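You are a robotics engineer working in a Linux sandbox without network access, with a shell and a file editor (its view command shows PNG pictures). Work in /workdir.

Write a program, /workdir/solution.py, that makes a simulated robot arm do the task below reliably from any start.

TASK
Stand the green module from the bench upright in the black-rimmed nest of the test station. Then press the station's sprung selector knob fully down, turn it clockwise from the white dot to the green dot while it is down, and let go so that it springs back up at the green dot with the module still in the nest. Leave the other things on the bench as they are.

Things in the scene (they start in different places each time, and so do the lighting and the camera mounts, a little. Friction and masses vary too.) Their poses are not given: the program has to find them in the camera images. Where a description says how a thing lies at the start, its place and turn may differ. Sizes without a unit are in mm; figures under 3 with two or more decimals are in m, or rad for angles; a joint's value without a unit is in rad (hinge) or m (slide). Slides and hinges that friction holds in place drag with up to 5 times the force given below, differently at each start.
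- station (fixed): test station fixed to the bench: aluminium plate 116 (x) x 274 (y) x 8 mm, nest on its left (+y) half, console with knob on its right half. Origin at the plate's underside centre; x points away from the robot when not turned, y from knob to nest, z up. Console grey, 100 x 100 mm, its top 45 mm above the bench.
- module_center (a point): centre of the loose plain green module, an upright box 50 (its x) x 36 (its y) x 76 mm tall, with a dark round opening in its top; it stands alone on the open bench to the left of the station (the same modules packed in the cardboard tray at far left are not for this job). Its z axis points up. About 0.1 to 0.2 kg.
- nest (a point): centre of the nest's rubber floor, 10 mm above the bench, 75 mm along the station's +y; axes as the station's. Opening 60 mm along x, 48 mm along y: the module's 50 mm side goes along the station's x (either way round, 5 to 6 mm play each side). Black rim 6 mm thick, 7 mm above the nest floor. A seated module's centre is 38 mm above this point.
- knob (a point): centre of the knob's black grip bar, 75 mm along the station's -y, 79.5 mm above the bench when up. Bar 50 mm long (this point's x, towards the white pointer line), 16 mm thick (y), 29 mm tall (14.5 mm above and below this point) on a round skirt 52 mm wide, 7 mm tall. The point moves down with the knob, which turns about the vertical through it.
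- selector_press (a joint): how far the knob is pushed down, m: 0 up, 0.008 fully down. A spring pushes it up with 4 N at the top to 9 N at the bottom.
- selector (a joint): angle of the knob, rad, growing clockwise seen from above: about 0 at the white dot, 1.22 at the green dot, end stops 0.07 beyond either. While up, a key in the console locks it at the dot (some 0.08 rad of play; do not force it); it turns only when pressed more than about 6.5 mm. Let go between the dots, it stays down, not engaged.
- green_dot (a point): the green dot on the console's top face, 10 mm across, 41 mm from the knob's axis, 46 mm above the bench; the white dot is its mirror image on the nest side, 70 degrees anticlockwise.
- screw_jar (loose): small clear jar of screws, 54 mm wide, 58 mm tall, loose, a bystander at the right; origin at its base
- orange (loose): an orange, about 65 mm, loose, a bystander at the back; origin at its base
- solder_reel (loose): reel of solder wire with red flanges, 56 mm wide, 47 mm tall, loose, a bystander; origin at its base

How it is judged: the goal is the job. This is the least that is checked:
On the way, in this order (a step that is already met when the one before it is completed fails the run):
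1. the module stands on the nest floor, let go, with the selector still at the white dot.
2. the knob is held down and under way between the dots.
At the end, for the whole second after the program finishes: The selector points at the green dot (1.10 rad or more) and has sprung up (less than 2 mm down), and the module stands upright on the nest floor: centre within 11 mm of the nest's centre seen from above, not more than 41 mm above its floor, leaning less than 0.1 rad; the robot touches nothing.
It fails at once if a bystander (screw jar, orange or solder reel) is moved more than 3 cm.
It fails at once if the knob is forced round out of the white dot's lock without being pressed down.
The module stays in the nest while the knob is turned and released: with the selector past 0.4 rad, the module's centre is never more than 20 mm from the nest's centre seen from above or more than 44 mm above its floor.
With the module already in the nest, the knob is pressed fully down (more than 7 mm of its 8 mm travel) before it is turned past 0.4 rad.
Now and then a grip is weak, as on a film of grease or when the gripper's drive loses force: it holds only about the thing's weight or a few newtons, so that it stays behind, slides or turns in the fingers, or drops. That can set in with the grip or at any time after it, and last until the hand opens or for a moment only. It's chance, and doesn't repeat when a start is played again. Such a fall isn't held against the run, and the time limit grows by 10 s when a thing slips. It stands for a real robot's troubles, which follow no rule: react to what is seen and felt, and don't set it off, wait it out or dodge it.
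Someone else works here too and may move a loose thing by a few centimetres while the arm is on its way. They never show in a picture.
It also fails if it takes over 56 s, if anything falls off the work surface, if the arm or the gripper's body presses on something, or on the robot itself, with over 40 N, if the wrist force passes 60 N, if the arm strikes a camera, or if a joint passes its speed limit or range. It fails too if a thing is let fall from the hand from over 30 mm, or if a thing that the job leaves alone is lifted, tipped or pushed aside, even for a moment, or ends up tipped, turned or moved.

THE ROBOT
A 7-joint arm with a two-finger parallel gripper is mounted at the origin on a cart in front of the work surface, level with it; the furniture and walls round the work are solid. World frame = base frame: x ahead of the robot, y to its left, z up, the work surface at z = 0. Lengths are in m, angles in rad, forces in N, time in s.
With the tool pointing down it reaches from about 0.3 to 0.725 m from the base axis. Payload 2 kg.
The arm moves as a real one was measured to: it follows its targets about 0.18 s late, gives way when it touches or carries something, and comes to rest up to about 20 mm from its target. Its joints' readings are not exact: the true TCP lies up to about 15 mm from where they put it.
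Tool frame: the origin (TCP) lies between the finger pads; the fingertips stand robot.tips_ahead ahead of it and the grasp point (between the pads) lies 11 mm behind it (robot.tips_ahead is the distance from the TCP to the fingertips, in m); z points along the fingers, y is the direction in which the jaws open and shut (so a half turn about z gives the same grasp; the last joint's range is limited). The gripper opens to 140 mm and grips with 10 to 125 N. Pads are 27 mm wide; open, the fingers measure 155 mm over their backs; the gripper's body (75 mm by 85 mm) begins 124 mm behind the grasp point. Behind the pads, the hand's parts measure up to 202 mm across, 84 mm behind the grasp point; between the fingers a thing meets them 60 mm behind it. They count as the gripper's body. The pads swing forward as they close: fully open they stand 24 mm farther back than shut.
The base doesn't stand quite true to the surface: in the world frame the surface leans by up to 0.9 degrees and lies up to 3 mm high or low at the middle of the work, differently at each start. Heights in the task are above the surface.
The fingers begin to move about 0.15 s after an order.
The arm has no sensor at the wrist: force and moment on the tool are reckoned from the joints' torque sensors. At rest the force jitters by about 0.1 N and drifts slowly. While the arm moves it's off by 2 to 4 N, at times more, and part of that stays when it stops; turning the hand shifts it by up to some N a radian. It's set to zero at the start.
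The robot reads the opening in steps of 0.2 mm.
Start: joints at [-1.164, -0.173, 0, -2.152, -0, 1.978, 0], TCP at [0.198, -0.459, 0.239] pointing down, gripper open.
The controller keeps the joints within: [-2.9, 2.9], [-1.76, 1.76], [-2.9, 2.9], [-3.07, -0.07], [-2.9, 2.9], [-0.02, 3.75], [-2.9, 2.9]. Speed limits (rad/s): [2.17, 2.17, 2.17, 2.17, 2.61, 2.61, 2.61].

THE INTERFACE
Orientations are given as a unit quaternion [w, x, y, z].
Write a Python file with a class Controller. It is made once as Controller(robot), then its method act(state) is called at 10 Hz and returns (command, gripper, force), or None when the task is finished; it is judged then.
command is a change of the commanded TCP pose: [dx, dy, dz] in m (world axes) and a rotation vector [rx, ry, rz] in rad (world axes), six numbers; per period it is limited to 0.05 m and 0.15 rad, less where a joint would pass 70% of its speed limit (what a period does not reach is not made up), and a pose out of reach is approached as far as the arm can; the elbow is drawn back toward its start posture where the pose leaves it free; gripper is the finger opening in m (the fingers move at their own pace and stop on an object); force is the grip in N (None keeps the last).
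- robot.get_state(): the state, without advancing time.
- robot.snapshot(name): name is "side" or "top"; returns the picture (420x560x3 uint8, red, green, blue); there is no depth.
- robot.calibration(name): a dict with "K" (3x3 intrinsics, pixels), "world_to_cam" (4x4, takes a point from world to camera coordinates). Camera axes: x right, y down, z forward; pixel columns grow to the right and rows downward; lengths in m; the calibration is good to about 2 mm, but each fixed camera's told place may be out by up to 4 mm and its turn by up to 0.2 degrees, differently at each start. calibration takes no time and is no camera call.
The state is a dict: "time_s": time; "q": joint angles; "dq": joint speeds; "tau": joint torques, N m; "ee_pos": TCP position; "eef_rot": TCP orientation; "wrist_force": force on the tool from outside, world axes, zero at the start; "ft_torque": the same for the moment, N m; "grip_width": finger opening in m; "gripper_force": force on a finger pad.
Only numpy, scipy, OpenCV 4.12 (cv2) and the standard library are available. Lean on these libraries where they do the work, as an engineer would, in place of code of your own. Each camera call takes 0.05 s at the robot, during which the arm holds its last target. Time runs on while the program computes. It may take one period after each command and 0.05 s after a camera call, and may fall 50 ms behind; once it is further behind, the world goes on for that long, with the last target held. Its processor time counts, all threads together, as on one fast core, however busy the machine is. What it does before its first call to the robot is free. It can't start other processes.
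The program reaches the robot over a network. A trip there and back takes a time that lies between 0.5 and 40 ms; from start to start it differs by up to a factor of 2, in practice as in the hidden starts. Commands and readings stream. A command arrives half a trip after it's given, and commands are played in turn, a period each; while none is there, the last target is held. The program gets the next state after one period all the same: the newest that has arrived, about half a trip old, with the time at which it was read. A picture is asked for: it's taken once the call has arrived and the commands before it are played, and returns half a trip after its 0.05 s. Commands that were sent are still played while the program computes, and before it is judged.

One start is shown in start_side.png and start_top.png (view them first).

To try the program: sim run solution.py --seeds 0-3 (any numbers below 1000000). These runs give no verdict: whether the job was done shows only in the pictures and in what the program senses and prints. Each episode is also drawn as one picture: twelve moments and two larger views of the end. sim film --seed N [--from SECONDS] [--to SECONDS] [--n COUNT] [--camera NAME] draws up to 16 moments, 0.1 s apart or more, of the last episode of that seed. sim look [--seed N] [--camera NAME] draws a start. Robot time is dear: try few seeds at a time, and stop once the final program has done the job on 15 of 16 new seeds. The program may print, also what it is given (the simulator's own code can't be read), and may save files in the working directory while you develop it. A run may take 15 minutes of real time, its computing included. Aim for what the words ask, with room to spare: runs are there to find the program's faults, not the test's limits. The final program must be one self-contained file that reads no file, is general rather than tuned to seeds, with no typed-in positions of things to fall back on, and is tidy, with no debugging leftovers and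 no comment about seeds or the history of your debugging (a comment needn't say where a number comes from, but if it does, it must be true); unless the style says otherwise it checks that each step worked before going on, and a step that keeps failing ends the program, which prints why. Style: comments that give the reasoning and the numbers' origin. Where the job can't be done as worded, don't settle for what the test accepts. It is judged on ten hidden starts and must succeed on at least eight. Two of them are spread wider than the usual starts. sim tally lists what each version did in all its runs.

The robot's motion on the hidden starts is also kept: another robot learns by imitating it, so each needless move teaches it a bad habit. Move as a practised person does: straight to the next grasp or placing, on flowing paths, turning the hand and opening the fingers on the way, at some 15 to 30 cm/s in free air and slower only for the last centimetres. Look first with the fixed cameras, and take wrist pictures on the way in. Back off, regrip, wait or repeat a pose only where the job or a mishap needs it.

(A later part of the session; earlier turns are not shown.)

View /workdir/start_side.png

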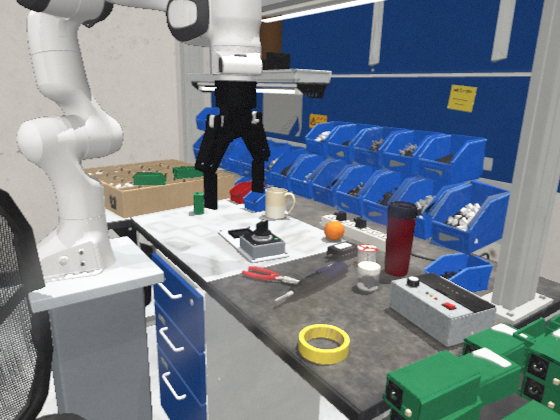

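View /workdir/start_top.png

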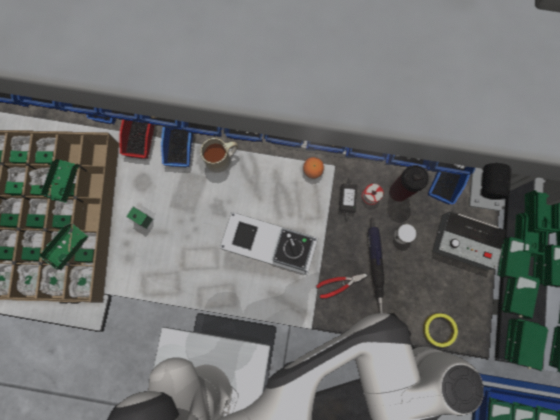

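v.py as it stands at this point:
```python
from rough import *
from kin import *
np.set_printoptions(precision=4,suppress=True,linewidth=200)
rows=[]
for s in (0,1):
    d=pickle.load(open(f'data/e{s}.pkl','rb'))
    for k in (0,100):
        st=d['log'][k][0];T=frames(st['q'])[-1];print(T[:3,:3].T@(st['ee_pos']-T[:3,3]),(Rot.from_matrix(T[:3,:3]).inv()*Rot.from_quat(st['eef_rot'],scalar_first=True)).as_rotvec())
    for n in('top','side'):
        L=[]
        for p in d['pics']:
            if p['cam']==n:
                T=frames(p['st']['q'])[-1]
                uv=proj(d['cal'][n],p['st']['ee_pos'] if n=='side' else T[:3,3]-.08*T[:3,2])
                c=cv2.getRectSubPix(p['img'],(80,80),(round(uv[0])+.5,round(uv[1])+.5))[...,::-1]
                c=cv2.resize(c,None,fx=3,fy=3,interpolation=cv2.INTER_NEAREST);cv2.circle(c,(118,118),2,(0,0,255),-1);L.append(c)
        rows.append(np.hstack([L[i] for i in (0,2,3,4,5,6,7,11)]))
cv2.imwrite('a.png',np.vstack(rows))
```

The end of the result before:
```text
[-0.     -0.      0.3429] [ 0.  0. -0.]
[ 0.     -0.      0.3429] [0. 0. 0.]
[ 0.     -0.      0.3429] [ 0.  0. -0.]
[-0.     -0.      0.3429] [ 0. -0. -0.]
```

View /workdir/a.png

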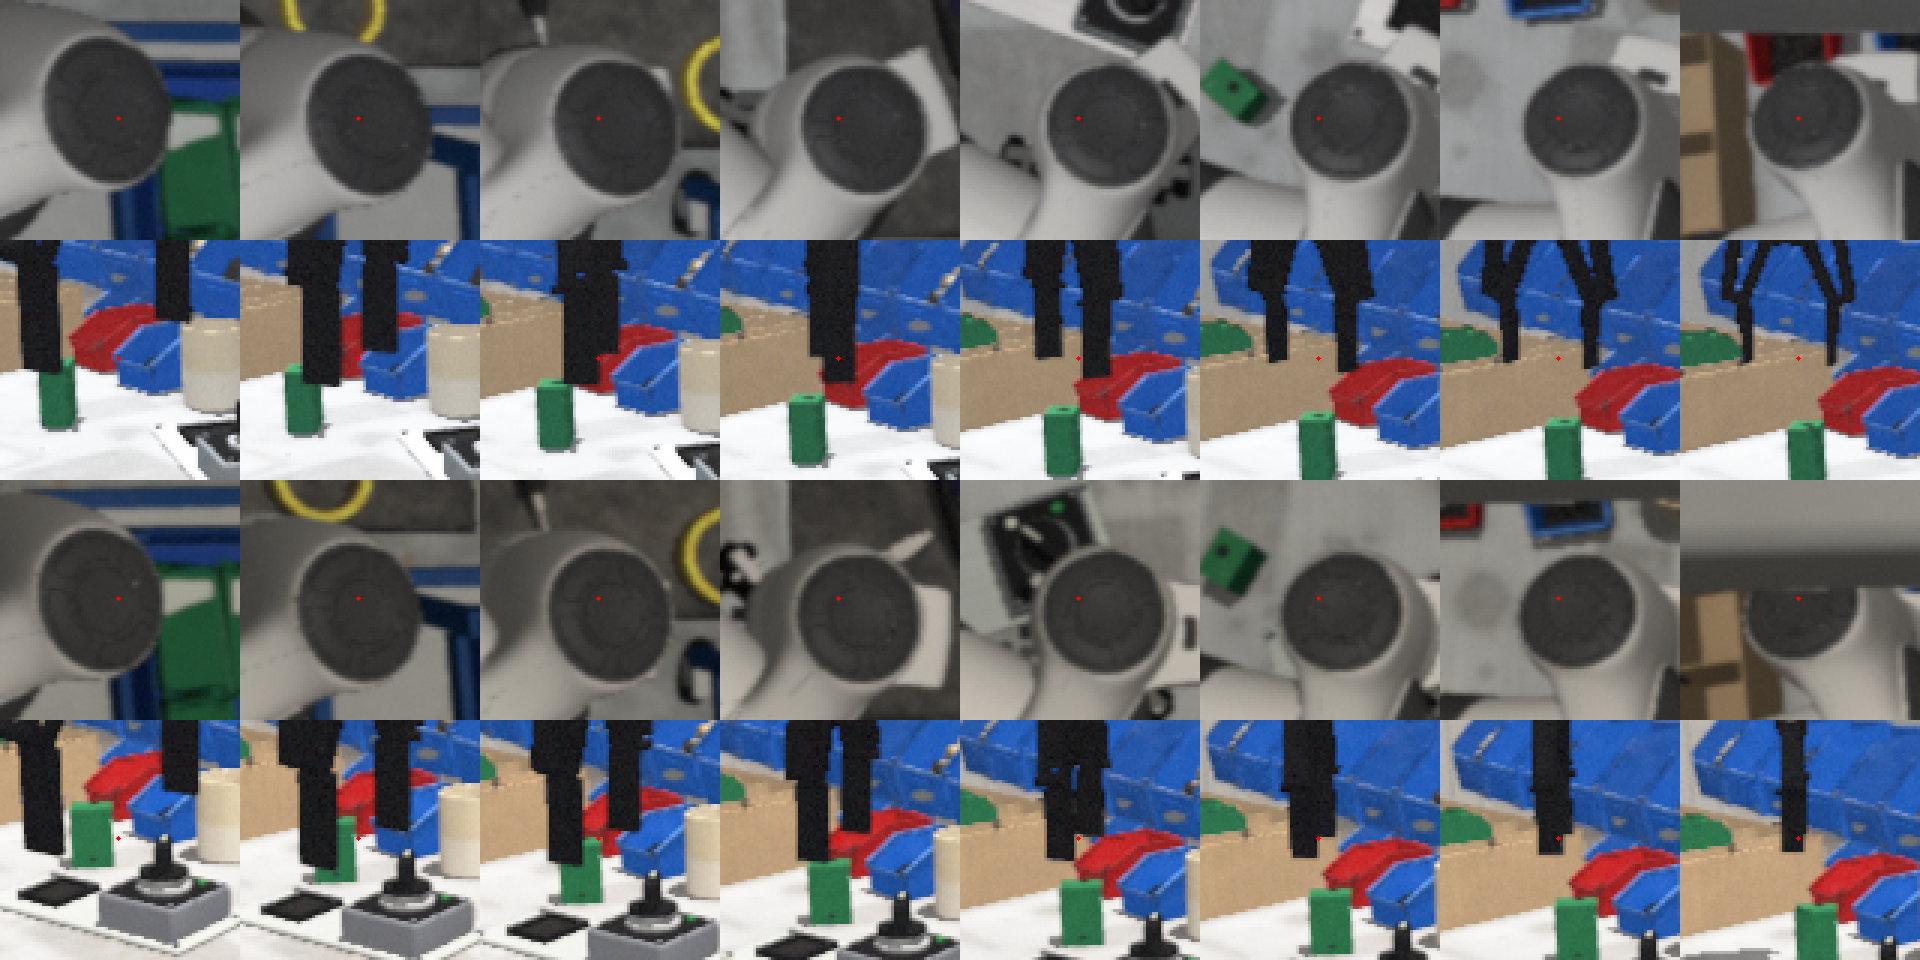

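```bash
cd /workdir; cat > vis.py <<'E'
import itertools

import cv2
import numpy as np
from scipy.linalg import cholesky
from scipy.optimize import least_squares
from scipy.spatial.transform import Rotation

NEST_Y, KNOB_Y = 0.075, -0.075
CAP_BEHIND_TCP, CAP_RADIUS = 0.3429+0.045, 0.036
PAD_WIDTH, PAD_THICKNESS = 0.027, 0.0095
DH = [(0, .333, 0), (0, 0, -1), (0, .316, 1), (.0825, 0, 1), (-.0825, .384, -1), (0, 0, 1), (.088, 0, 1)]
TCP_AHEAD = 0.3429

def joint_frames(q):
    frame, frames = np.eye(4), []
    for (a, d, s), angle in zip(DH, q):
        c, ct, st = 1 - abs(s), np.cos(angle), np.sin(angle)
        frame = frame @ [[ct, -st, 0, a], [st * c, ct * c, -s, -s * d], [st * s, ct * s, c, c * d], [0, 0, 0, 1]]
        frames.append(frame)
    return np.array(frames)

def pose(position=(0, 0, 0), rotvec=(0, 0, 0)):
    T = np.eye(4)
    T[:3, :3] = cv2.Rodrigues(np.array(rotvec, float))[0]
    T[:3, 3] = position
    return T

def apply(T, points):
    return np.asarray(points) @ T[:3, :3].T + T[:3, 3]

def box(x, y, z):
    return np.array(list(itertools.product(x, y, z)), float)

def ring(centre, radius):
    a = np.linspace(0, 2 * np.pi, 40, endpoint=False)
    return centre + radius * np.c_[np.cos(a), np.sin(a), 0 * a]

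def sample(image, uv):
    uv = np.asarray(uv, np.float32)
    return cv2.remap(image, uv[..., 0], uv[..., 1], cv2.INTER_LINEAR, borderMode=cv2.BORDER_REPLICATE)

def hull_sides(uv):
    start = uv[cv2.convexHull(uv.astype(np.float32), returnPoints=False)[:, 0]]
    along = np.roll(start, -1, 0) - start
    normal = along[:, ::-1] * [1, -1] / np.linalg.norm(along, axis=1)[:, None]
    return start, along, normal

def outside(uv, pixels):
    start, _, normal = hull_sides(uv)
    return (pixels @ normal.T - (start * normal).sum(1)).max(1)

def outline(shapes, hiding=()):
    pixels, normals = [], []
    for shape in shapes:
        start, along, normal = hull_sides(shape)
        length = np.linalg.norm(along, axis=1)
        at = np.interp(np.arange(0.5, length.sum()), np.r_[0, length.cumsum()], np.arange(len(length) + 1))
        side = at.astype(int)
        p, n = start[side] + along[side] * (at - side)[:, None], normal[side]
        free = np.ones(len(p), bool)
        for other in [*shapes, *hiding]:
            if other is not shape:
                free &= outside(other, p + 1.5 * n) > 0.8
        pixels.append(p[free]); normals.append(n[free])
    return np.vstack(pixels), np.vstack(normals)

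DBG=[]
def match_outline(image, pixels, normals, reach):
    if len(pixels) < 12:
        return None
    level = np.log(np.maximum(np.maximum(image[...,0],image[...,1]),image[...,2]) + np.float32(10))
    steps = np.arange(-reach, reach + 1)
    shifts = np.array(list(itertools.product(steps, steps)), float)
    at = pixels + shifts[:, None]
    contrast = sample(level, at + normals) - sample(level, at - normals)
    shift = shifts[np.tanh(contrast).sum(1).argmax()]
    grey = cv2.cvtColor(image, cv2.COLOR_RGB2GRAY).astype(np.float32)
    depth = np.arange(-2, 2.01, 0.25)
    for _ in range(2):
        profile = sample(grey, (pixels + shift)[:, None] + depth[:, None] * normals[:, None])
        rise = np.maximum(np.diff(profile), 0)
        total = rise.sum(1)
        rise = np.maximum(rise - 0.3 * rise.max(1, keepdims=True), 0) + 1e-6
        offset = rise @ (depth[1:] - 0.125) / rise.sum(1) + normals @ shift
        clear = (total > 15) & (profile[:, -4:].max(1) - profile[:, 0] > 10)
        for _ in range(4):
            weight = clear / (1 + ((offset - normals @ shift) / 0.7) ** 2)
            info = normals.T * weight @ normals + 1e-3 * np.eye(2)
            shift = shift + np.linalg.solve(info, normals.T @ (weight * (offset - normals @ shift)))
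    DBG[:]=[pixels,normals,offset - normals @ shift,weight,shift]
    if weight.mean() < 0.45:
        return None
    return shift, 0.5 ** 2 * np.linalg.inv(info) + 0.2 ** 2 * np.eye(2)

class World:
    JOINTS, BENCH, STATION = slice(0, 7), slice(19, 22), slice(22, 25)
    CAMERA = {"top": slice(7, 13), "side": slice(13, 19)}
    SPREAD = np.r_[[0.006] * 7, ([0.0025] * 3 + [0.002] * 3) * 2, 0.002, 0.008, 0.008, 0.02, 0.02, 0.1]

    def __init__(self, calibrations):
        self.calibrations = calibrations
        self.station_guess = pose((0.5, 0, 0))
        self.error = np.zeros(25)
        self.rows, self.values = [], []

    def camera(self, name, error=None):
        e = (self.error if error is None else error)[self.CAMERA[name]]
        c = self.calibrations[name]
        return c["K"] @ (pose(e[:3], e[3:]) @ c["world_to_cam"])[:3]

    def bench(self, error=None):
        e = (self.error if error is None else error)[self.BENCH]
        return pose((0.5, 0, e[0]), (e[1], e[2], 0)) @ pose((-0.5, 0, 0))

    def station(self, error=None):
        e = (self.error if error is None else error)[self.STATION]
        return self.bench(error) @ self.station_guess @ pose((e[0], e[1], 0), (0, 0, e[2]))

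    def hand(self, q, error=None):
        e = (self.error if error is None else error)[self.JOINTS]
        return joint_frames(q + e)[-1] @ pose((0, 0, TCP_AHEAD))

    def sight(self, name, image, frame, shapes, hiding=(), reach=6):
        P, T = self.camera(name), frame(self.error)
        view = lambda group: [project(P, apply(T, s)) for s in group]
        found = match_outline(image, *outline(view(shapes), view(hiding)), reach)
        if found is None:
            return False
        shift, covariance = found
        middle = np.vstack(shapes).mean(0)
        where = lambda e: project(self.camera(name, e), apply(frame(e), middle))
        self.learn(where, where(self.error) + shift, covariance)
        return True

    def learn(self, predict, measured, covariance):
        from scipy.optimize import approx_fprime
        whiten = cholesky(np.linalg.inv(covariance))
        J = np.atleast_2d(approx_fprime(self.error, predict, 1e-6))
        self.rows.extend(whiten @ J)
        self.values.extend(whiten @ (measured - predict(self.error) + J @ self.error))
        A, b, weight = np.array(self.rows), np.array(self.values), 1.0
        for _ in range(5):
            self.info=A.T * weight @ A + np.diag(self.SPREAD ** -2.0)
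            self.error = np.linalg.solve(self.info, A.T @ (weight * b))
            weight = 1 / (1 + ((A @ self.error - b) / 2.5) ** 2)

def project(P, points):
    p = apply(P, points)
    return p[..., :2] / p[..., 2:]

def pad_setback(width):
    return 0.1 * (0.9987 - np.sqrt(1 - (width / 0.2 - 0.05) ** 2))

def fingers(width):
    tip = 0.008 - pad_setback(width)
    across = (-PAD_WIDTH / 2, PAD_WIDTH / 2)
    pads = [box(across, (s * width / 2, s * (width / 2 + PAD_THICKNESS)), (tip - 0.05, tip)) for s in (-1, 1)]
    upper = [box((-0.02, 0.02), (s * (width / 2 - 0.005), s * (width / 2 + 0.03)), (tip - 0.12, tip - 0.045)) for s in (-1, 1)]
    return pads, upper

NEST = box((-0.036, 0.036), (NEST_Y - 0.03, NEST_Y + 0.03), (0.008, 0.017))
CONSOLE = box((-0.05, 0.05), (KNOB_Y - 0.05, KNOB_Y + 0.05), (0.008, 0.045))
BAR = apply(pose((0, KNOB_Y, 0), (0, 0, 0.61)), box((-0.025, 0.025), (-0.008, 0.008), (0.065, 0.094)))
SKIRT = np.vstack([ring((0, KNOB_Y, z), r) for z,r in ((0.045,.033), (0.065,.027))])
E
cat > t1.py <<'E'
from vis import *
import vis,pickle,rough,time
np.set_printoptions(precision=2,suppress=True,linewidth=200)
def dbg(img):
    p,n,o,w,s=vis.DBG;c=np.round(p.mean(0)).astype(int)
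    im=cv2.resize(np.ascontiguousarray(cv2.getRectSubPix(img,(61,61),tuple(map(float,c)))[...,::-1]),None,fx=5,fy=5,interpolation=cv2.INTER_NEAREST)
    for a,b in zip(p+s,w): cv2.circle(im,tuple(np.round((a-c+30)*5+2).astype(int)),1,(0,255,0) if b>.5 else (0,0,255),-1)
    return im
ims=[]
for s in range(12):
    d=pickle.load(open(f'data/s{s}.pkl','rb'));W=World(d['cal'])
    _,x,y,a=rough.station(d['cal']['top'],d['img']['top'][0]);W.station_guess=pose((x,y,0),(0,0,a));L=[];out=[]
    for n,sh,h in (('top',[NEST],[]),('top',[CONSOLE],[]),('side',[NEST],[CONSOLE,BAR,SKIRT]),('side',[CONSOLE],[NEST,BAR,SKIRT]),('side',[BAR],[SKIRT,NEST,CONSOLE])):
        ok=W.sight(n,d['img'][n][0],W.station,sh,h,4);L.append(dbg(d['img'][n][0]));out.append((ok,len(DBG[0]),round(DBG[3].mean(),2).item(),round(np.average(DBG[2],weights=DBG[3]),2).item()))
    print(s,out,np.array(W.rows)@W.error-W.values)
    ims.append(np.hstack(L))
cv2.imwrite('a.png',np.vstack([ims[i] for i in (0,1,2,8,11)]))
E
python3 t1.py
```

View /workdir/a.png

```text
0 [(True, 88, 0.79, -0.33), (True, 139, 0.72, -0.1), (True, 28, 0.93, -0.03), (True, 81, 0.67, -0.22), (True, 29, 0.68, -0.14)] [ 2.51 -0.5  -2.6   0.59 -2.12  0.5   0.87  0.45  0.26 -1.77]
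1 [(True, 91, 0.76, -0.37), (True, 140, 0.82, -0.0), (True, 59, 0.72, -0.37), (True, 92, 0.68, -0.32), (True, 22, 0.75, -0.18)] [-1.96  0.41  2.35 -0.65 -0.09 -0.07  1.13  0.72 -1.8  -6.07]
2 [(True, 87, 0.85, -0.15), (True, 137, 0.56, -0.32), (True, 32, 0.92, -0.05), (True, 81, 0.66, -0.23), (True, 27, 0.75, -0.1)] [ 1.09 -0.18 -1.14  0.26 -0.42  2.25 -0.91 -1.63  2.67 -0.11]
3 [(True, 88, 0.76, -0.33), (True, 138, 0.66, -0.4), (True, 53, 0.78, -0.28), (True, 90, 0.63, -0.35), (True, 25, 0.7, -0.14)] [-0.29 -0.61  0.24  0.58 -1.89 -0.49  0.94  1.34  0.11 -4.05]
4 [(True, 90, 0.76, -0.38), (True, 141, 0.67, -0.38), (True, 29, 0.94, -0.01), (True, 89, 0.68, -0.29), (True, 29, 0.79, -0.08)] [ 0.33 -0.31 -0.33  0.17 -0.6  -0.34  0.18  3.26  0.15 -1.75]
5 [(True, 88, 0.74, -0.4), (True, 138, 0.84, -0.12), (True, 40, 0.86, -0.15), (True, 88, 0.62, -0.31), (True, 30, 0.68, -0.15)] [-1.38 -1.2   1.11  1.07 -1.51  0.33  0.55  0.45  0.38 -6.32]
6 [(True, 87, 0.89, -0.21), (True, 137, 0.77, -0.27), (True, 44, 0.77, -0.23), (True, 83, 0.68, -0.27), (True, 27, 0.75, -0.13)] [ 0.75 -0.71 -0.87  0.61 -1.86 -0.13  1.61  2.69 -0.23 -2.65]
7 [(True, 90, 0.78, -0.36), (True, 141, 0.72, -0.35), (True, 30, 0.95, -0.06), (True, 74, 0.68, -0.26), (True, 28, 0.71, -0.14)] [ 1.22 -0.31 -1.33  0.38 -1.05  0.11  2.29  0.78 -0.59 -6.75]
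8 [(True, 89, 0.74, -0.38), (True, 138, 0.75, -0.25), (True, 53, 0.73, -0.34), (True, 87, 0.69, -0.26), (True, 22, 0.7, -0.15)] [ 1.12 -0.28 -0.96  0.18 -0.26 -0.22 -0.95  0.95  1.05 -4.14]
9 [(True, 88, 0.82, -0.3), (True, 137, 0.77, -0.29), (True, 56, 0.74, -0.33), (True, 91, 0.65, -0.35), (True, 23, 0.74, -0.12)] [-0.45 -0.04  0.31  0.18 -0.35 -0.35  0.49  1.06  0.02 -6.05]
10 [(True, 88, 0.85, -0.26), (True, 137, 0.73, -0.14), (True, 32, 0.96, -0.04), (True, 86, 0.64, -0.29), (True, 29, 0.77, -0.15)] [-1.23 -0.37  0.99  0.32 -0.23  0.05  0.3   1.91 -0.11 -2.99]
11 [(True, 90, 0.95, -0.1), (True, 141, 0.6, -0.5), (True, 22, 0.89, 0.02), (True, 79, 0.74, -0.19), (True, 30, 0.78, -0.09)] [-0.5  -0.33  0.55  0.25 -0.18  0.6  -0.01 -0.73  0.05  0.24]
```

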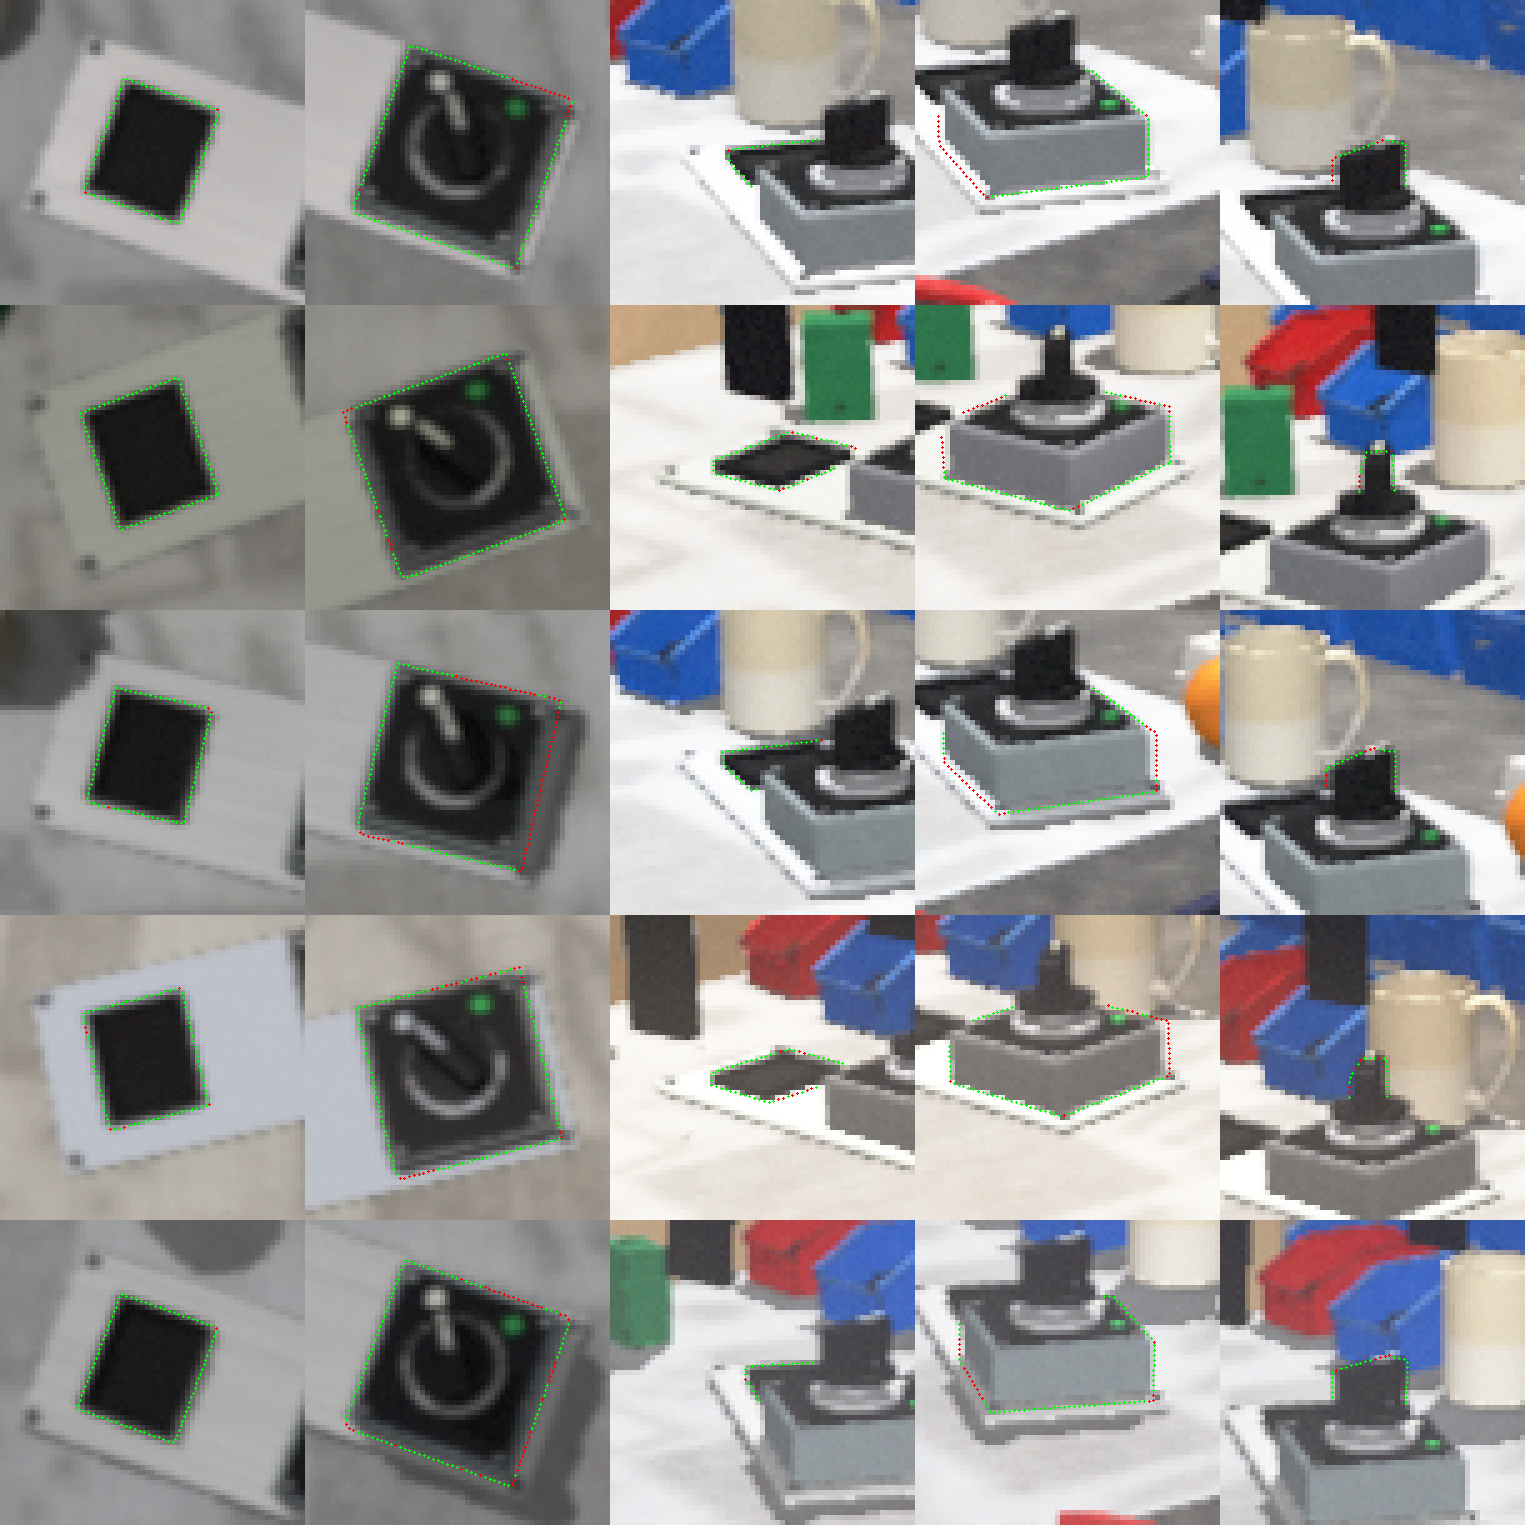

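```bash
cd /workdir; python3 - <<'E'
s=open('vis.py').read()
a=s.index("    for _ in range(2):\n        profile");b=s.index("class World")
s=s[:a]+'''    rows = np.c_[normals, np.ones(len(pixels))]
    fit, prior = np.r_[shift, -0.3], np.diag([1e-3, 1e-3, 4.0])
    start = fit.copy()
    for _ in range(2):
        profile = sample(grey, (pixels + fit[:2])[:, None] + (depth + fit[2])[:, None] * normals[:, None])
        rise = np.maximum(np.diff(profile), 0)
        rise = np.maximum(rise - 0.3 * rise.max(1, keepdims=True), 0) + 1e-6
        offset = rise @ (depth[1:] - 0.125) / rise.sum(1) + rows @ fit
        clear = profile[:, -7:].max(1) - profile[:, 0] > 15
        for _ in range(4):
            weight = clear / (1 + ((offset - rows @ fit) / 0.8) ** 2)
            info = rows.T * weight @ rows + prior
            fit = np.linalg.solve(info, rows.T @ (weight * offset) + prior @ start)
    DBG[:]=[pixels,normals,offset - normals @ fit[:2],weight,fit[:2]]
    if weight.mean() < 0.55:
        return None
    return fit[:2], 0.7 ** 2 * np.linalg.inv(info)[:2, :2] + 0.2 ** 2 * np.eye(2)

def green_spot(image, near):
    u, v = np.round(near).astype(int)
    patch = image[v - 4:v + 5, u - 4:u + 5] @ [-0.5, 1, -0.5]
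    patch -= np.median(patch)
    if patch.max() < 20:
        return None
    m = cv2.moments(np.maximum(patch - 0.25 * patch.max(), 0))
    return np.array([u - 4 + m["m10"] / m["m00"], v - 4 + m["m01"] / m["m00"]])

'''+s[b:]
s+='''
CONSOLE = np.vstack([box((-a, a), (KNOB_Y - b, KNOB_Y + b), (0.008, 0.045)) for a, b in ((0.05, 0.046), (0.046, 0.05))])
GREEN_DOT = np.array([0.041 * np.cos(0.61), KNOB_Y - 0.041 * np.sin(0.61), 0.046])
def see_station(W,imgs):
    for n in ('top','side'):
        W.sight(n,imgs[n],W.station,[CONSOLE],[NEST,BAR,SKIRT],4)
        W.sight(n,imgs[n],W.station,[NEST],[CONSOLE,BAR,SKIRT],3)
        f=lambda e: project(W.camera(n,e),apply(W.station(e),GREEN_DOT))
        g=green_spot(imgs[n],f(W.error))
        if g is not None: W.learn(f,g,.25**2*np.eye(2))
'''
open('vis.py','w').write(s)
E
cat > t1.py <<'E'
from vis import *
import vis,pickle,rough,time
np.set_printoptions(precision=2,suppress=True,linewidth=200)
R=[]
for s in range(12):
    d=pickle.load(open(f'data/s{s}.pkl','rb'));W=World(d['cal'])
    _,x,y,a=rough.station(d['cal']['top'],d['img']['top'][0]);W.station_guess=pose((x,y,0),(0,0,a))
    t=time.time();see_station(W,{n:d['img'][n][0] for n in d['img']})
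    R.append(np.array(W.rows)@W.error-W.values);print(s,R[-1],round(time.time()-t,3))
print(np.mean(R,0),np.std(R,0))
def dbg(img):
    p,n,o,w,s=vis.DBG;c=np.round(p.mean(0)).astype(int)
    im=cv2.resize(np.ascontiguousarray(cv2.getRectSubPix(img,(61,61),tuple(map(float,c)))[...,::-1]),None,fx=5,fy=5,interpolation=cv2.INTER_NEAREST)
    for a,b in zip(p+s,w): cv2.circle(im,tuple(np.round((a-c+30)*5+2).astype(int)),1,(0,255,0) if b>.5 else (0,0,255),-1)
    return im
ims=[]
for s in (0,1):
    d=pickle.load(open(f'data/e{s}.pkl','rb'))
    W=World(d['cal'])
    for n in ('top','side'):
        L=[]
        for p in d['pics']:
            if p['cam']!=n: continue
            a,b=p['before'],p['st'];q=a['q']+a['dq']*(b['time_s']-.05-a['time_s'])
            sh,h=fingers(a['grip_width']) if n=='side' else ([ring((0,0,-CAP_BEHIND_TCP),CAP_RADIUS)],[])
            v=lambda g:[project(W.camera(n),apply(W.hand(q),x)) for x in g]
            r=match_outline(p['img'],*outline(v(sh),v(h)),9)
            L.append(dbg(p['img']));print(s,n,p['tag'],DBG[4],DBG[3].mean().round(2),round(np.average(DBG[2],weights=DBG[3]+1e-9),2))
        ims.append(np.hstack([L[i] for i in (0,3,6,8,13,-1)]))
cv2.imwrite('a.png',np.vstack(ims))
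E
python3 t1.py
```

View /workdir/a.png

```text
0 [-2.7  -1.94  0.66  0.35  0.79  1.41 -0.47 -2.79 -0.32  0.78  0.73  0.49] 0.015
1 [ 2.52 -2.94 -1.    0.23 -0.32  1.29  0.26 -0.46  0.05  0.28 -0.59  0.12] 0.014
2 [ 0.33 -0.79 -0.86  0.04  0.38  0.92 -1.4  -6.65  0.22  0.91  1.17  0.17] 0.017
3 [ 0.4  -0.33 -0.3  -0.2  -0.13  0.63 -0.63 -0.48 -0.84 -0.2   1.54  0.42] 0.018
4 [ 0.61 -1.13 -0.39  0.11 -0.18  0.97  0.03 -0.66 -0.01 -0.06 -0.14  0.81] 0.019
5 [ 2.06 -0.08 -0.8  -0.08 -0.63  0.18  0.03 -0.5   0.39  0.91 -0.27 -0.1 ] 0.016
6 [-0.13 -0.98  0.34 -0.08 -0.28  1.3   0.17 -0.46 -0.41  0.28  0.11  0.37] 0.014
7 [-1.05 -1.    0.61  0.11  0.32  1.17 -0.33 -1.11 -0.46  0.67  0.72  0.27] 0.014
8 [-1.33 -0.44  0.45  0.05  0.87  0.34 -0.39 -0.21 -0.25 -0.03  0.42  0.14] 0.014
9 [ 0.46 -1.17 -0.49  0.35 -0.04  1.1   0.57  0.29  0.48 -0.04 -0.7  -0.37] 0.016
10 [ 2.33 -0.34 -0.38 -0.08 -1.39  0.49 -0.12 -0.44  0.19  0.52  0.08  0.26] 0.016
11 [ 0.33 -0.98 -1.26 -0.04  0.84  1.11 -0.26 -4.65 -0.08  0.32  0.2   1.25] 0.017
[ 0.32 -1.01 -0.29  0.06  0.02  0.91 -0.21 -1.51 -0.09  0.36  0.27  0.32] [1.47 0.75 0.63 0.17 0.64 0.39 0.48 2.02 0.37 0.38 0.65 0.4 ]
0 top start [9.04 1.25] 0.52 -0.73
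0 top go [8.59 1.11] 0.55 -1.02
0 top go [7.53 0.  ] 0.62 -0.99
0 top go [ 5.26 -1.07] 0.71 -1.08
0 top go [ 3.12 -2.29] 0.91 -0.84
0 top go [ 0.68 -3.21] 0.89 -0.87
0 top go [-0.32 -3.43] 0.88 -0.81
0 top go [-2.54 -4.43] 0.84 -1.01
0 top go [-3.44 -5.17] 0.79 -1.1
0 top go [-3.75 -5.64] 0.66 -1.09
0 top go [-4.02 -5.84] 0.62 -1.01
0 top above [-4.03 -5.84] 0.63 -1.02
0 top around [-2.96 -4.72] 0.79 -1.16
0 top closed [-3.04 -4.64] 0.8 -1.1
0 top lift [-3.47 -4.98] 0.71 -1.0
0 top carry [-3.36 -4.91] 0.72 -1.04
0 top carry [-3.42 -4.72] 0.71 -1.08
0 top carry [-2.25 -5.14] 0.59 -1.1
0 top carry [-1.73 -5.99] 0.69 -0.56
0 top carry [-1.42 -6.43] 0.34 -0.15
0 top carry [-1.1  -6.71] 0.3 -0.09
0 top nest [-0.95 -6.56] 0.24 -0.15
0 top down [-0.75 -6.72] 0.25 -0.14
0 top open [-0.82 -6.63] 0.27 -0.11
0 top knob [ 1.63 -6.51] 0.71 -0.38
0 side start [-1.34  3.72] 0.74 -1.0
0 side go [-1.51  3.01] 0.83 -0.67
0 side go [-1.85  2.92] 0.88 -0.72
0 side go [-2.08  3.08] 0.87 -0.54
0 side go [-2.42  3.1 ] 0.81 -0.8
0 side go [-2.66  2.43] 0.78 -0.54
0 side go [-2.67  2.59] 0.8 -0.75
0 side go [-2.4  2.3] 0.83 -0.65
0 side go [-2.91 -7.99] 0.67 -0.23
0 side go [-2.33  1.91] 0.83 -0.35
0 side go [-2.55 -4.96] 0.72 -0.02
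0 side above [-2.49  2.01] 0.84 -0.37
0 side around [-2.5   2.11] 0.85 -0.55
0 side closed [-2.81 -7.74] 0.69 -0.29
0 side lift [-2.88 -7.7 ] 0.67 -0.11
0 side carry [-2.82 -8.35] 0.65 -0.14
0 side carry [-3.01 -8.2 ] 0.79 -0.22
0 side carry [-3.44 -8.12] 0.7 -0.45
0 side carry [-3.06 -8.24] 0.71 -0.41
0 side carry [-3.   -8.13] 0.66 -0.43
0 side carry [-2.99 -8.15] 0.68 -0.38
0 side nest [-2.92 -7.95] 0.68 -0.5
0 side down [-2.88 -8.18] 0.68 -0.47
0 side open [-2.54 -8.46] 0.65 -0.43
0 side knob [-3.29  2.52] 0.84 -0.61
1 top start [7.01 4.02] 0.47 -0.43
1 top go [6.47 3.84] 0.57 -0.77
1 top go [5.18 2.97] 0.63 -1.07
1 top go [3.07 2.16] 0.69 -1.14
1 top go [1.25 1.18] 0.9 -0.9
1 top go [-1.11  0.16] 0.92 -0.94
1 top go [-3.44 -0.49] 0.9 -0.77
1 top go [-4.49 -1.22] 0.84 -1.0
1 top go [-6.   -2.45] 0.64 -0.83
1 top go [-6.57 -3.87] 0.64 -0.15
1 top go [-6.79 -3.68] 0.65 -0.22
1 top above [-6.78 -3.76] 0.67 -0.18
1 top around [-5.53 -2.5 ] 0.59 -0.67
1 top closed [-5.69 -2.33] 0.56 -0.65
1 top lift [-6.1 -2.5] 0.53 -0.66
1 top carry [-6.02 -2.55] 0.54 -0.67
1 top carry [-6.   -2.35] 0.63 -0.75
1 top carry [-5.25 -1.44] 0.83 -1.19
1 top carry [-4.86 -1.08] 0.83 -1.06
1 top carry [-4.51 -0.82] 0.86 -1.01
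1 top carry [-4.49 -0.67] 0.86 -1.02
1 top nest [-4.39 -0.49] 0.87 -0.95
1 top down [-4.26 -0.3 ] 0.89 -0.95
1 top open [-4.25 -0.29] 0.89 -0.99
1 top knob [-2.53 -1.36] 0.93 -0.96
1 side start [0.28 2.45] 0.77 -0.85
1 side go [0.17 2.16] 0.78 -0.76
1 side go [-0.12  1.95] 0.86 -0.7
1 side go [-0.54  2.11] 0.87 -0.72
1 side go [-0.89  2.15] 0.92 -0.71
1 side go [-1.04  2.27] 0.87 -0.62
1 side go [-1.29  2.18] 0.92 -0.32
1 side go [-1.08  2.07] 0.9 -0.26
1 side go [-1.29  1.94] 0.94 -0.12
1 side go [-1.07  1.86] 0.87 -0.21
1 side go [-1.28  1.76] 0.86 -0.16
1 side above [-1.25  1.75] 0.86 -0.14
1 side around [-1.22  2.12] 0.97 -0.26
1 side closed [-1.02  2.01] 0.97 -0.19
1 side lift [-1.12  2.36] 0.94 -0.31
1 side carry [-0.94  2.26] 0.96 -0.35
1 side carry [-0.82  2.41] 0.91 -0.51
1 side carry [-1.28 -7.22] 0.73 -0.6
1 side carry [-1.47 -7.3 ] 0.73 -0.71
1 side carry [-1.49 -7.42] 0.69 -0.7
1 side carry [-1.43 -7.28] 0.7 -0.65
1 side nest [-1.66 -7.54] 0.76 -0.65
1 side down [-1.5 -7.3] 0.72 -0.55
1 side open [-1.07  2.16] 0.78 -0.39
1 side knob [-1.53  1.73] 0.84 -0.3
```

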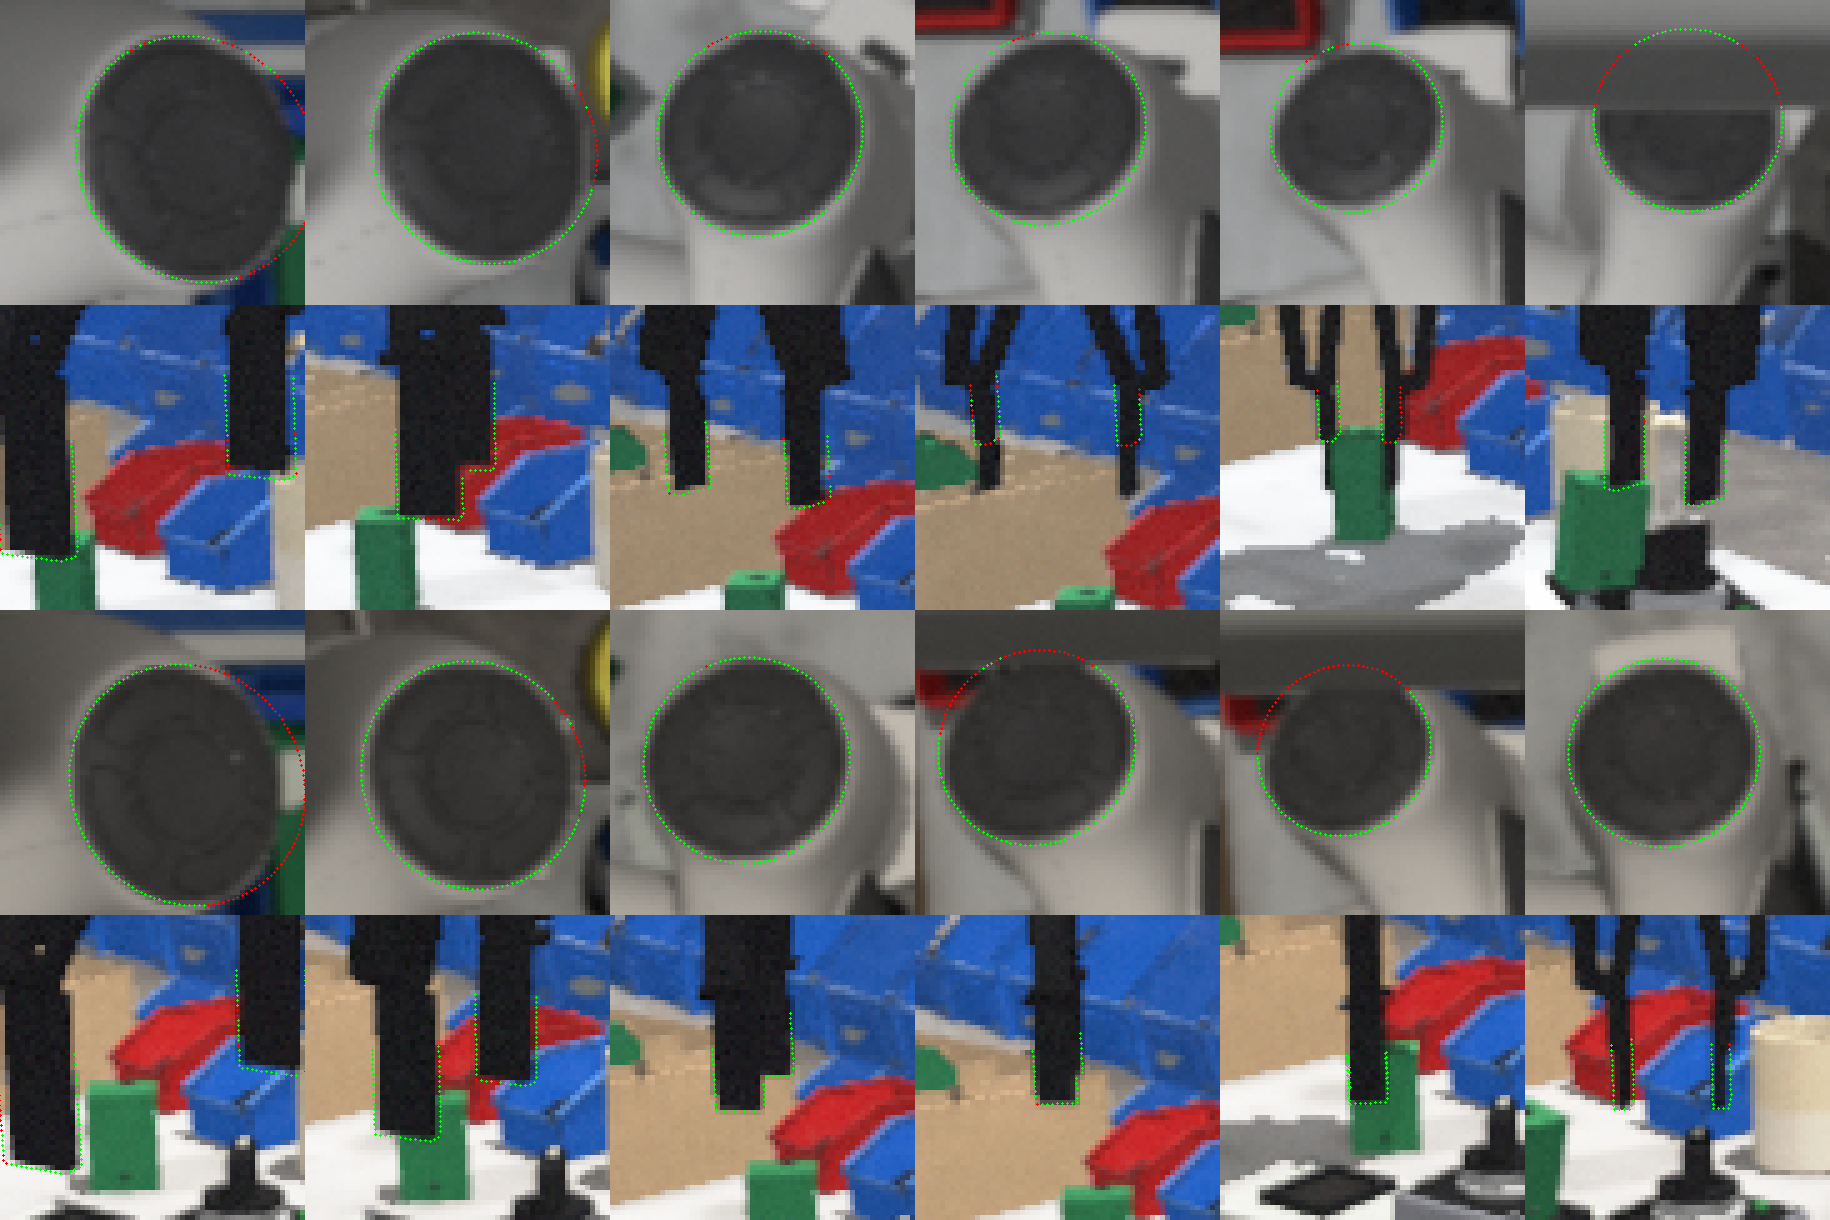

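```bash
cd /workdir; cat > t2.py <<'E'
from vis import *
import vis,pickle,rough,time
np.set_printoptions(precision=2,suppress=True,linewidth=200)
vis.PAD_THICKNESS=.007;vis.PAD_WIDTH=.026
D=[pickle.load(open(f'data/e{s}.pkl','rb')) for s in (0,1)]
for d in D: d['g']=rough.station(d['cal']['top'],d['pics'][0]['img'])
def run(d,h,r,v=False):
    W=World(d['cal']);_,x,y,a=d['g'];W.station_guess=pose((x,y,0),(0,0,a))
    see_station(W,{p['cam']:p['img'] for p in d['pics'][:2]});T=[]
    for p in d['pics']:
        n=p['cam'];a,b=p['before'],p['st'];q=a['q']+a['dq']*(b['time_s']-.05-a['time_s'])
        if n=='top' and (a['ee_pos'][1]<-.33 or a['ee_pos'][0]>.5): continue
        sh,hh=fingers(a['grip_width']) if n=='side' else ([ring((0,0,-.3429-h),r)],[])
        if W.sight(n,p['img'],lambda e:W.hand(q,e),sh,hh,7 if p['tag']=='start' or n=='top' else 3): T.append((n,p['tag'],DBG[3].mean().round(2),round(np.average(DBG[2],weights=DBG[3]),2)))
        if v and p['tag']!='go': print(p['tag'],(np.linalg.inv(W.station())@W.hand(q))[:3,3]*1e3, (W.hand(q)[:3,3]-a['ee_pos'])*1e3)
    res=(np.array(W.rows)@W.error-W.values)
    if v:
        for t,x in zip(T,res[12:].reshape(-1,2)):print(*t,x)
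        print(W.error*1e3)
        from scipy.optimize import approx_fprime
        J=approx_fprime(W.error,lambda e:(np.linalg.inv(W.station(e))@W.hand(q,e))[:3,3]);print(np.sqrt(np.diag(J@np.linalg.inv(W.info)@J.T))*1e3)
    return round((res**2).sum(),1),round(((W.error/W.SPREAD)**2).sum(),1)
for h in np.arange(.06,.086,.004): print(h,[run(d,h,.0335) for d in D])
for d in D: run(d,.074,.0335,True)
# arm response
for ax in range(3):
  def sim(P,d):
    t=np.array([l[0]['time_s'] for l in d['log']]);u=np.array([l[1][ax] for l in d['log']]);x=np.array([l[0]['ee_pos'][ax] for l in d['log']])
    tt=np.arange(0,t[-1],.01);ts=np.r_[t[1:]-.1,t[-1]]
    U=np.interp(tt-P[0],np.c_[ts,ts+.099].ravel(),np.c_[np.r_[x[0],u[:-1]],u].ravel())-x[0]
    from scipy.signal import lfilter
    a=np.exp(-.01/P[1]);y=lfilter([1-a],[1,-a],U)+x[0]
    return np.diff(np.interp(t,tt,y)-x)
  r=least_squares(lambda P:np.concatenate([sim(P,d) for d in D]),[.05,.12],diff_step=1e-2);print(ax,r.x*1e3,r.fun.std()*1e3)
E
python3 t2.py
```

```text
0.06 [(np.float64(295.4), np.float64(37.6)), (np.float64(49.9), np.float64(29.9))]
0.064 [(np.float64(291.9), np.float64(27.4)), (np.float64(43.6), np.float64(21.3))]
0.068 [(np.float64(290.1), np.float64(20.0)), (np.float64(38.2), np.float64(16.0))]
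0.07200000000000001 [(np.float64(72.1), np.float64(15.9)), (np.float64(34.8), np.float64(13.9))]
0.07600000000000001 [(np.float64(73.1), np.float64(14.9)), (np.float64(32.7), np.float64(15.1))]
0.08000000000000002 [(np.float64(75.2), np.float64(16.8)), (np.float64(32.1), np.float64(19.7))]
0.08400000000000002 [(np.float64(81.6), np.float64(21.6)), (np.float64(33.3), np.float64(27.5))]
start [-218.83 -449.38  236.23] [-1.71  1.99 -4.61]
above [-161.6   213.95  150.78] [-7.44  1.35 -5.77]
above [-161.6   214.    150.82] [-7.41  1.39 -5.73]
around [-152.52  215.     45.22] [-8.26  0.18 -4.85]
around [-152.47  215.02   45.11] [-8.22  0.18 -4.99]
closed [-151.19  215.12   45.59] [-8.22  0.19 -4.84]
closed [-151.28  215.16   45.37] [-8.27  0.17 -5.08]
lift [-148.51  216.31   85.26] [-8.01  0.55 -5.26]
lift [-148.54  216.29   85.1 ] [-7.94  0.56 -5.36]
carry [-144.56  210.7    85.13] [-7.75 -0.1  -5.29]
carry [-142.35  207.56   85.05] [-7.7  -0.27 -5.36]
carry [-114.87  176.37   88.16] [-6.87 -0.84 -5.28]
carry [-73.31 134.8   88.11] [-5.96 -1.6  -5.46]
carry [-35.35  97.19  87.79] [-6.53  0.97 -5.66]
carry [-11.96  75.46  86.74] [-6.82  2.62 -5.82]
carry [-9.14 72.72 86.25] [-7.1   3.42 -5.87]
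nest [-6.43 77.88 78.95] [-7.34  3.62 -5.88]
down [-8.28 77.43 60.48] [-7.66  3.6  -5.88]
open [-6.61 78.97 49.82] [-7.74  3.49 -5.88]
knob [ -5.13 -69.12 121.11] [-5.94  5.86 -6.05]
side start 0.87 -0.48 [-0.02 -0.63]
side go 0.91 -0.13 [0.18 1.04]
side go 0.93 -0.19 [0.11 0.62]
side go 0.87 -0.14 [-0.41 -1.33]
top go 0.91 0.04 [-0.29  0.51]
side go 0.85 -0.45 [-0.78 -1.51]
top go 0.9 -0.01 [ 1.06 -0.29]
side go 0.91 -0.18 [-0.24  0.24]
top go 0.89 0.03 [-4.56 -1.84]
side go 0.93 -0.43 [ 0.11 -0.21]
top go 0.86 -0.08 [ 0.79 -0.06]
side go 0.94 -0.29 [-0.77  0.25]
top go 0.79 -0.35 [ 0.38 -0.45]
side go 0.89 -0.16 [-0.03  0.69]
top go 0.69 -0.45 [-0.68 -0.56]
side go 0.9 -0.12 [-0.69  0.87]
top go 0.65 -0.39 [0.18 0.18]
side go 0.91 -0.1 [0.17 0.6 ]
top above 0.65 -0.38 [0.28 0.4 ]
side above 0.91 -0.09 [-0.07  0.73]
top around 0.8 -0.47 [-0.41  0.7 ]
side around 0.92 -0.31 [0.08 0.09]
top closed 0.8 -0.44 [-0.33  0.43]
side closed 0.74 -0.47 [ 1.01 -0.58]
top lift 0.72 -0.34 [0.02 0.72]
side lift 0.75 -0.34 [ 0.73 -1.27]
top carry 0.74 -0.35 [-0.08  0.57]
side carry 0.74 -0.23 [ 0.45 -0.43]
side carry 0.71 -0.0 [-0.15  0.57]
side carry 0.57 -0.18 [-0.06 -0.25]
side carry 0.61 -0.26 [-0.49 -0.62]
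side carry 0.62 -0.09 [-0.21 -0.21]
side nest 0.77 0.18 [1.4  0.51]
side down 0.66 0.05 [ 0.66 -0.12]
side open 0.81 -0.28 [-0.14 -0.61]
side knob 0.95 -0.2 [0.64 0.1 ]
[-1.68  3.55  2.18 -7.96 14.72 -7.9   0.   -0.2  -2.09 -0.4   1.14 -0.66  2.34  0.66  1.28  0.53  0.06 -1.6   0.92  0.75  5.93 -5.15 -2.34 -0.89 -6.18]
[1.04 1.46 0.84]
start [-377.78 -354.4   236.19] [-2.55  1.05 -2.69]
above [107.61 146.79 152.87] [-7.53  1.56 -4.96]
around [115.23 143.24  47.09] [-8.08  0.43 -4.9 ]
closed [116.11 142.72  47.24] [-8.11  0.36 -4.94]
lift [119.19 140.13  89.09] [-7.85  0.67 -5.35]
carry [116.95 138.29  87.93] [-8.18  0.27 -5.52]
carry [ 88.6  125.62  86.85] [-9.14 -0.42 -5.  ]
carry [ 54.41 110.99  88.21] [-9.09 -0.39 -4.67]
carry [ 47.94 107.46  87.98] [-9.1  -0.43 -4.58]
carry [16.62 94.73 88.58] [-8.89  0.16 -4.31]
carry [11.31 92.31 88.48] [-8.93  0.2  -4.27]
carry [-8.36 86.01 89.24] [-8.33  0.98 -4.12]
carry [-10.33  85.14  89.22] [-8.14  1.06 -4.02]
carry [-12.9   84.43  89.68] [-7.78  1.42 -4.01]
carry [-12.91  84.33  89.68] [-7.82  1.4  -4.04]
nest [-14.06  82.07  84.49] [-7.82  1.36 -4.03]
nest [-14.06  82.02  84.48] [-7.85  1.37 -4.06]
down [-13.33  80.84  65.14] [-7.89  1.11 -3.94]
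down [-13.1   80.82  65.1 ] [-7.9   1.12 -3.99]
open [-14.32  80.64  57.99] [-7.95  1.03 -3.87]
open [-14.37  80.63  57.95] [-8.02  1.02 -3.91]
knob [ -8.98 -66.36 122.64] [-6.75  4.23 -4.28]
knob [ -8.99 -66.49 122.65] [-6.81  4.27 -4.29]
side start 0.87 -0.36 [ 0.14 -0.31]
side go 0.9 -0.23 [-0.05  0.1 ]
side go 0.92 -0.21 [-0.12  0.72]
side go 0.92 -0.27 [-0.1  -0.19]
top go 0.9 -0.08 [ 0.04 -0.19]
side go 0.94 -0.26 [0.09 0.06]
top go 0.92 -0.09 [ 0.37 -0.26]
side go 0.9 -0.25 [-0.48 -0.17]
top go 0.9 0.07 [ 0.48 -0.05]
side go 0.93 -0.1 [ 0.38 -0.11]
top go 0.86 -0.17 [-0.23 -0.34]
side go 0.92 -0.1 [-0.55 -0.03]
top go 0.67 -0.16 [0.81 0.81]
side go 0.95 -0.02 [ 0.53 -0.08]
side go 0.9 -0.08 [-0.33  0.28]
side go 0.89 -0.03 [0.56 0.61]
side above 0.89 -0.02 [0.41 0.62]
side around 0.96 -0.16 [ 0.55 -0.47]
side closed 0.97 -0.06 [ 0.03 -0.02]
side lift 0.93 -0.18 [ 0.48 -0.91]
side carry 0.96 -0.21 [-0.4  -0.42]
side carry 0.89 -0.19 [-0.87 -0.51]
top carry 0.81 -0.42 [-0.59 -0.32]
side carry 0.91 -0.33 [-0.27 -0.5 ]
top carry 0.83 -0.27 [-0.36 -0.09]
side carry 0.88 -0.06 [0.3  0.24]
top carry 0.88 -0.19 [-0.21  0.12]
side carry 0.85 -0.31 [-0.42 -0.22]
top carry 0.88 -0.19 [-0.06 -0.16]
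side carry 0.85 -0.13 [0.23 0.13]
top nest 0.88 -0.14 [-0.15  0.02]
side nest 0.85 -0.27 [ 0.05 -0.12]
top down 0.91 -0.14 [-0.14  0.24]
side down 0.83 -0.17 [0.1  0.27]
top open 0.91 -0.18 [-0.06  0.28]
side open 0.81 -0.26 [ 0.23 -0.35]
top knob 0.94 -0.1 [-0.09  0.59]
side knob 0.88 0.03 [0.3  0.93]
[  1.33   1.43  -0.12  -6.43  13.2  -10.53   0.    -2.6    0.7    1.15  -2.04  -0.94   1.26   2.08  -0.1   -0.31  -1.35   0.94  -0.79  -0.22   3.13   1.94   3.75  -3.4  -17.87]
[1.32 1.08 0.75]
0 [148.99  99.1 ] 0.8013269400445979
1 [176.85  91.17] 0.7866660405260367
2 [178.97  96.13] 1.2388899174846095
```

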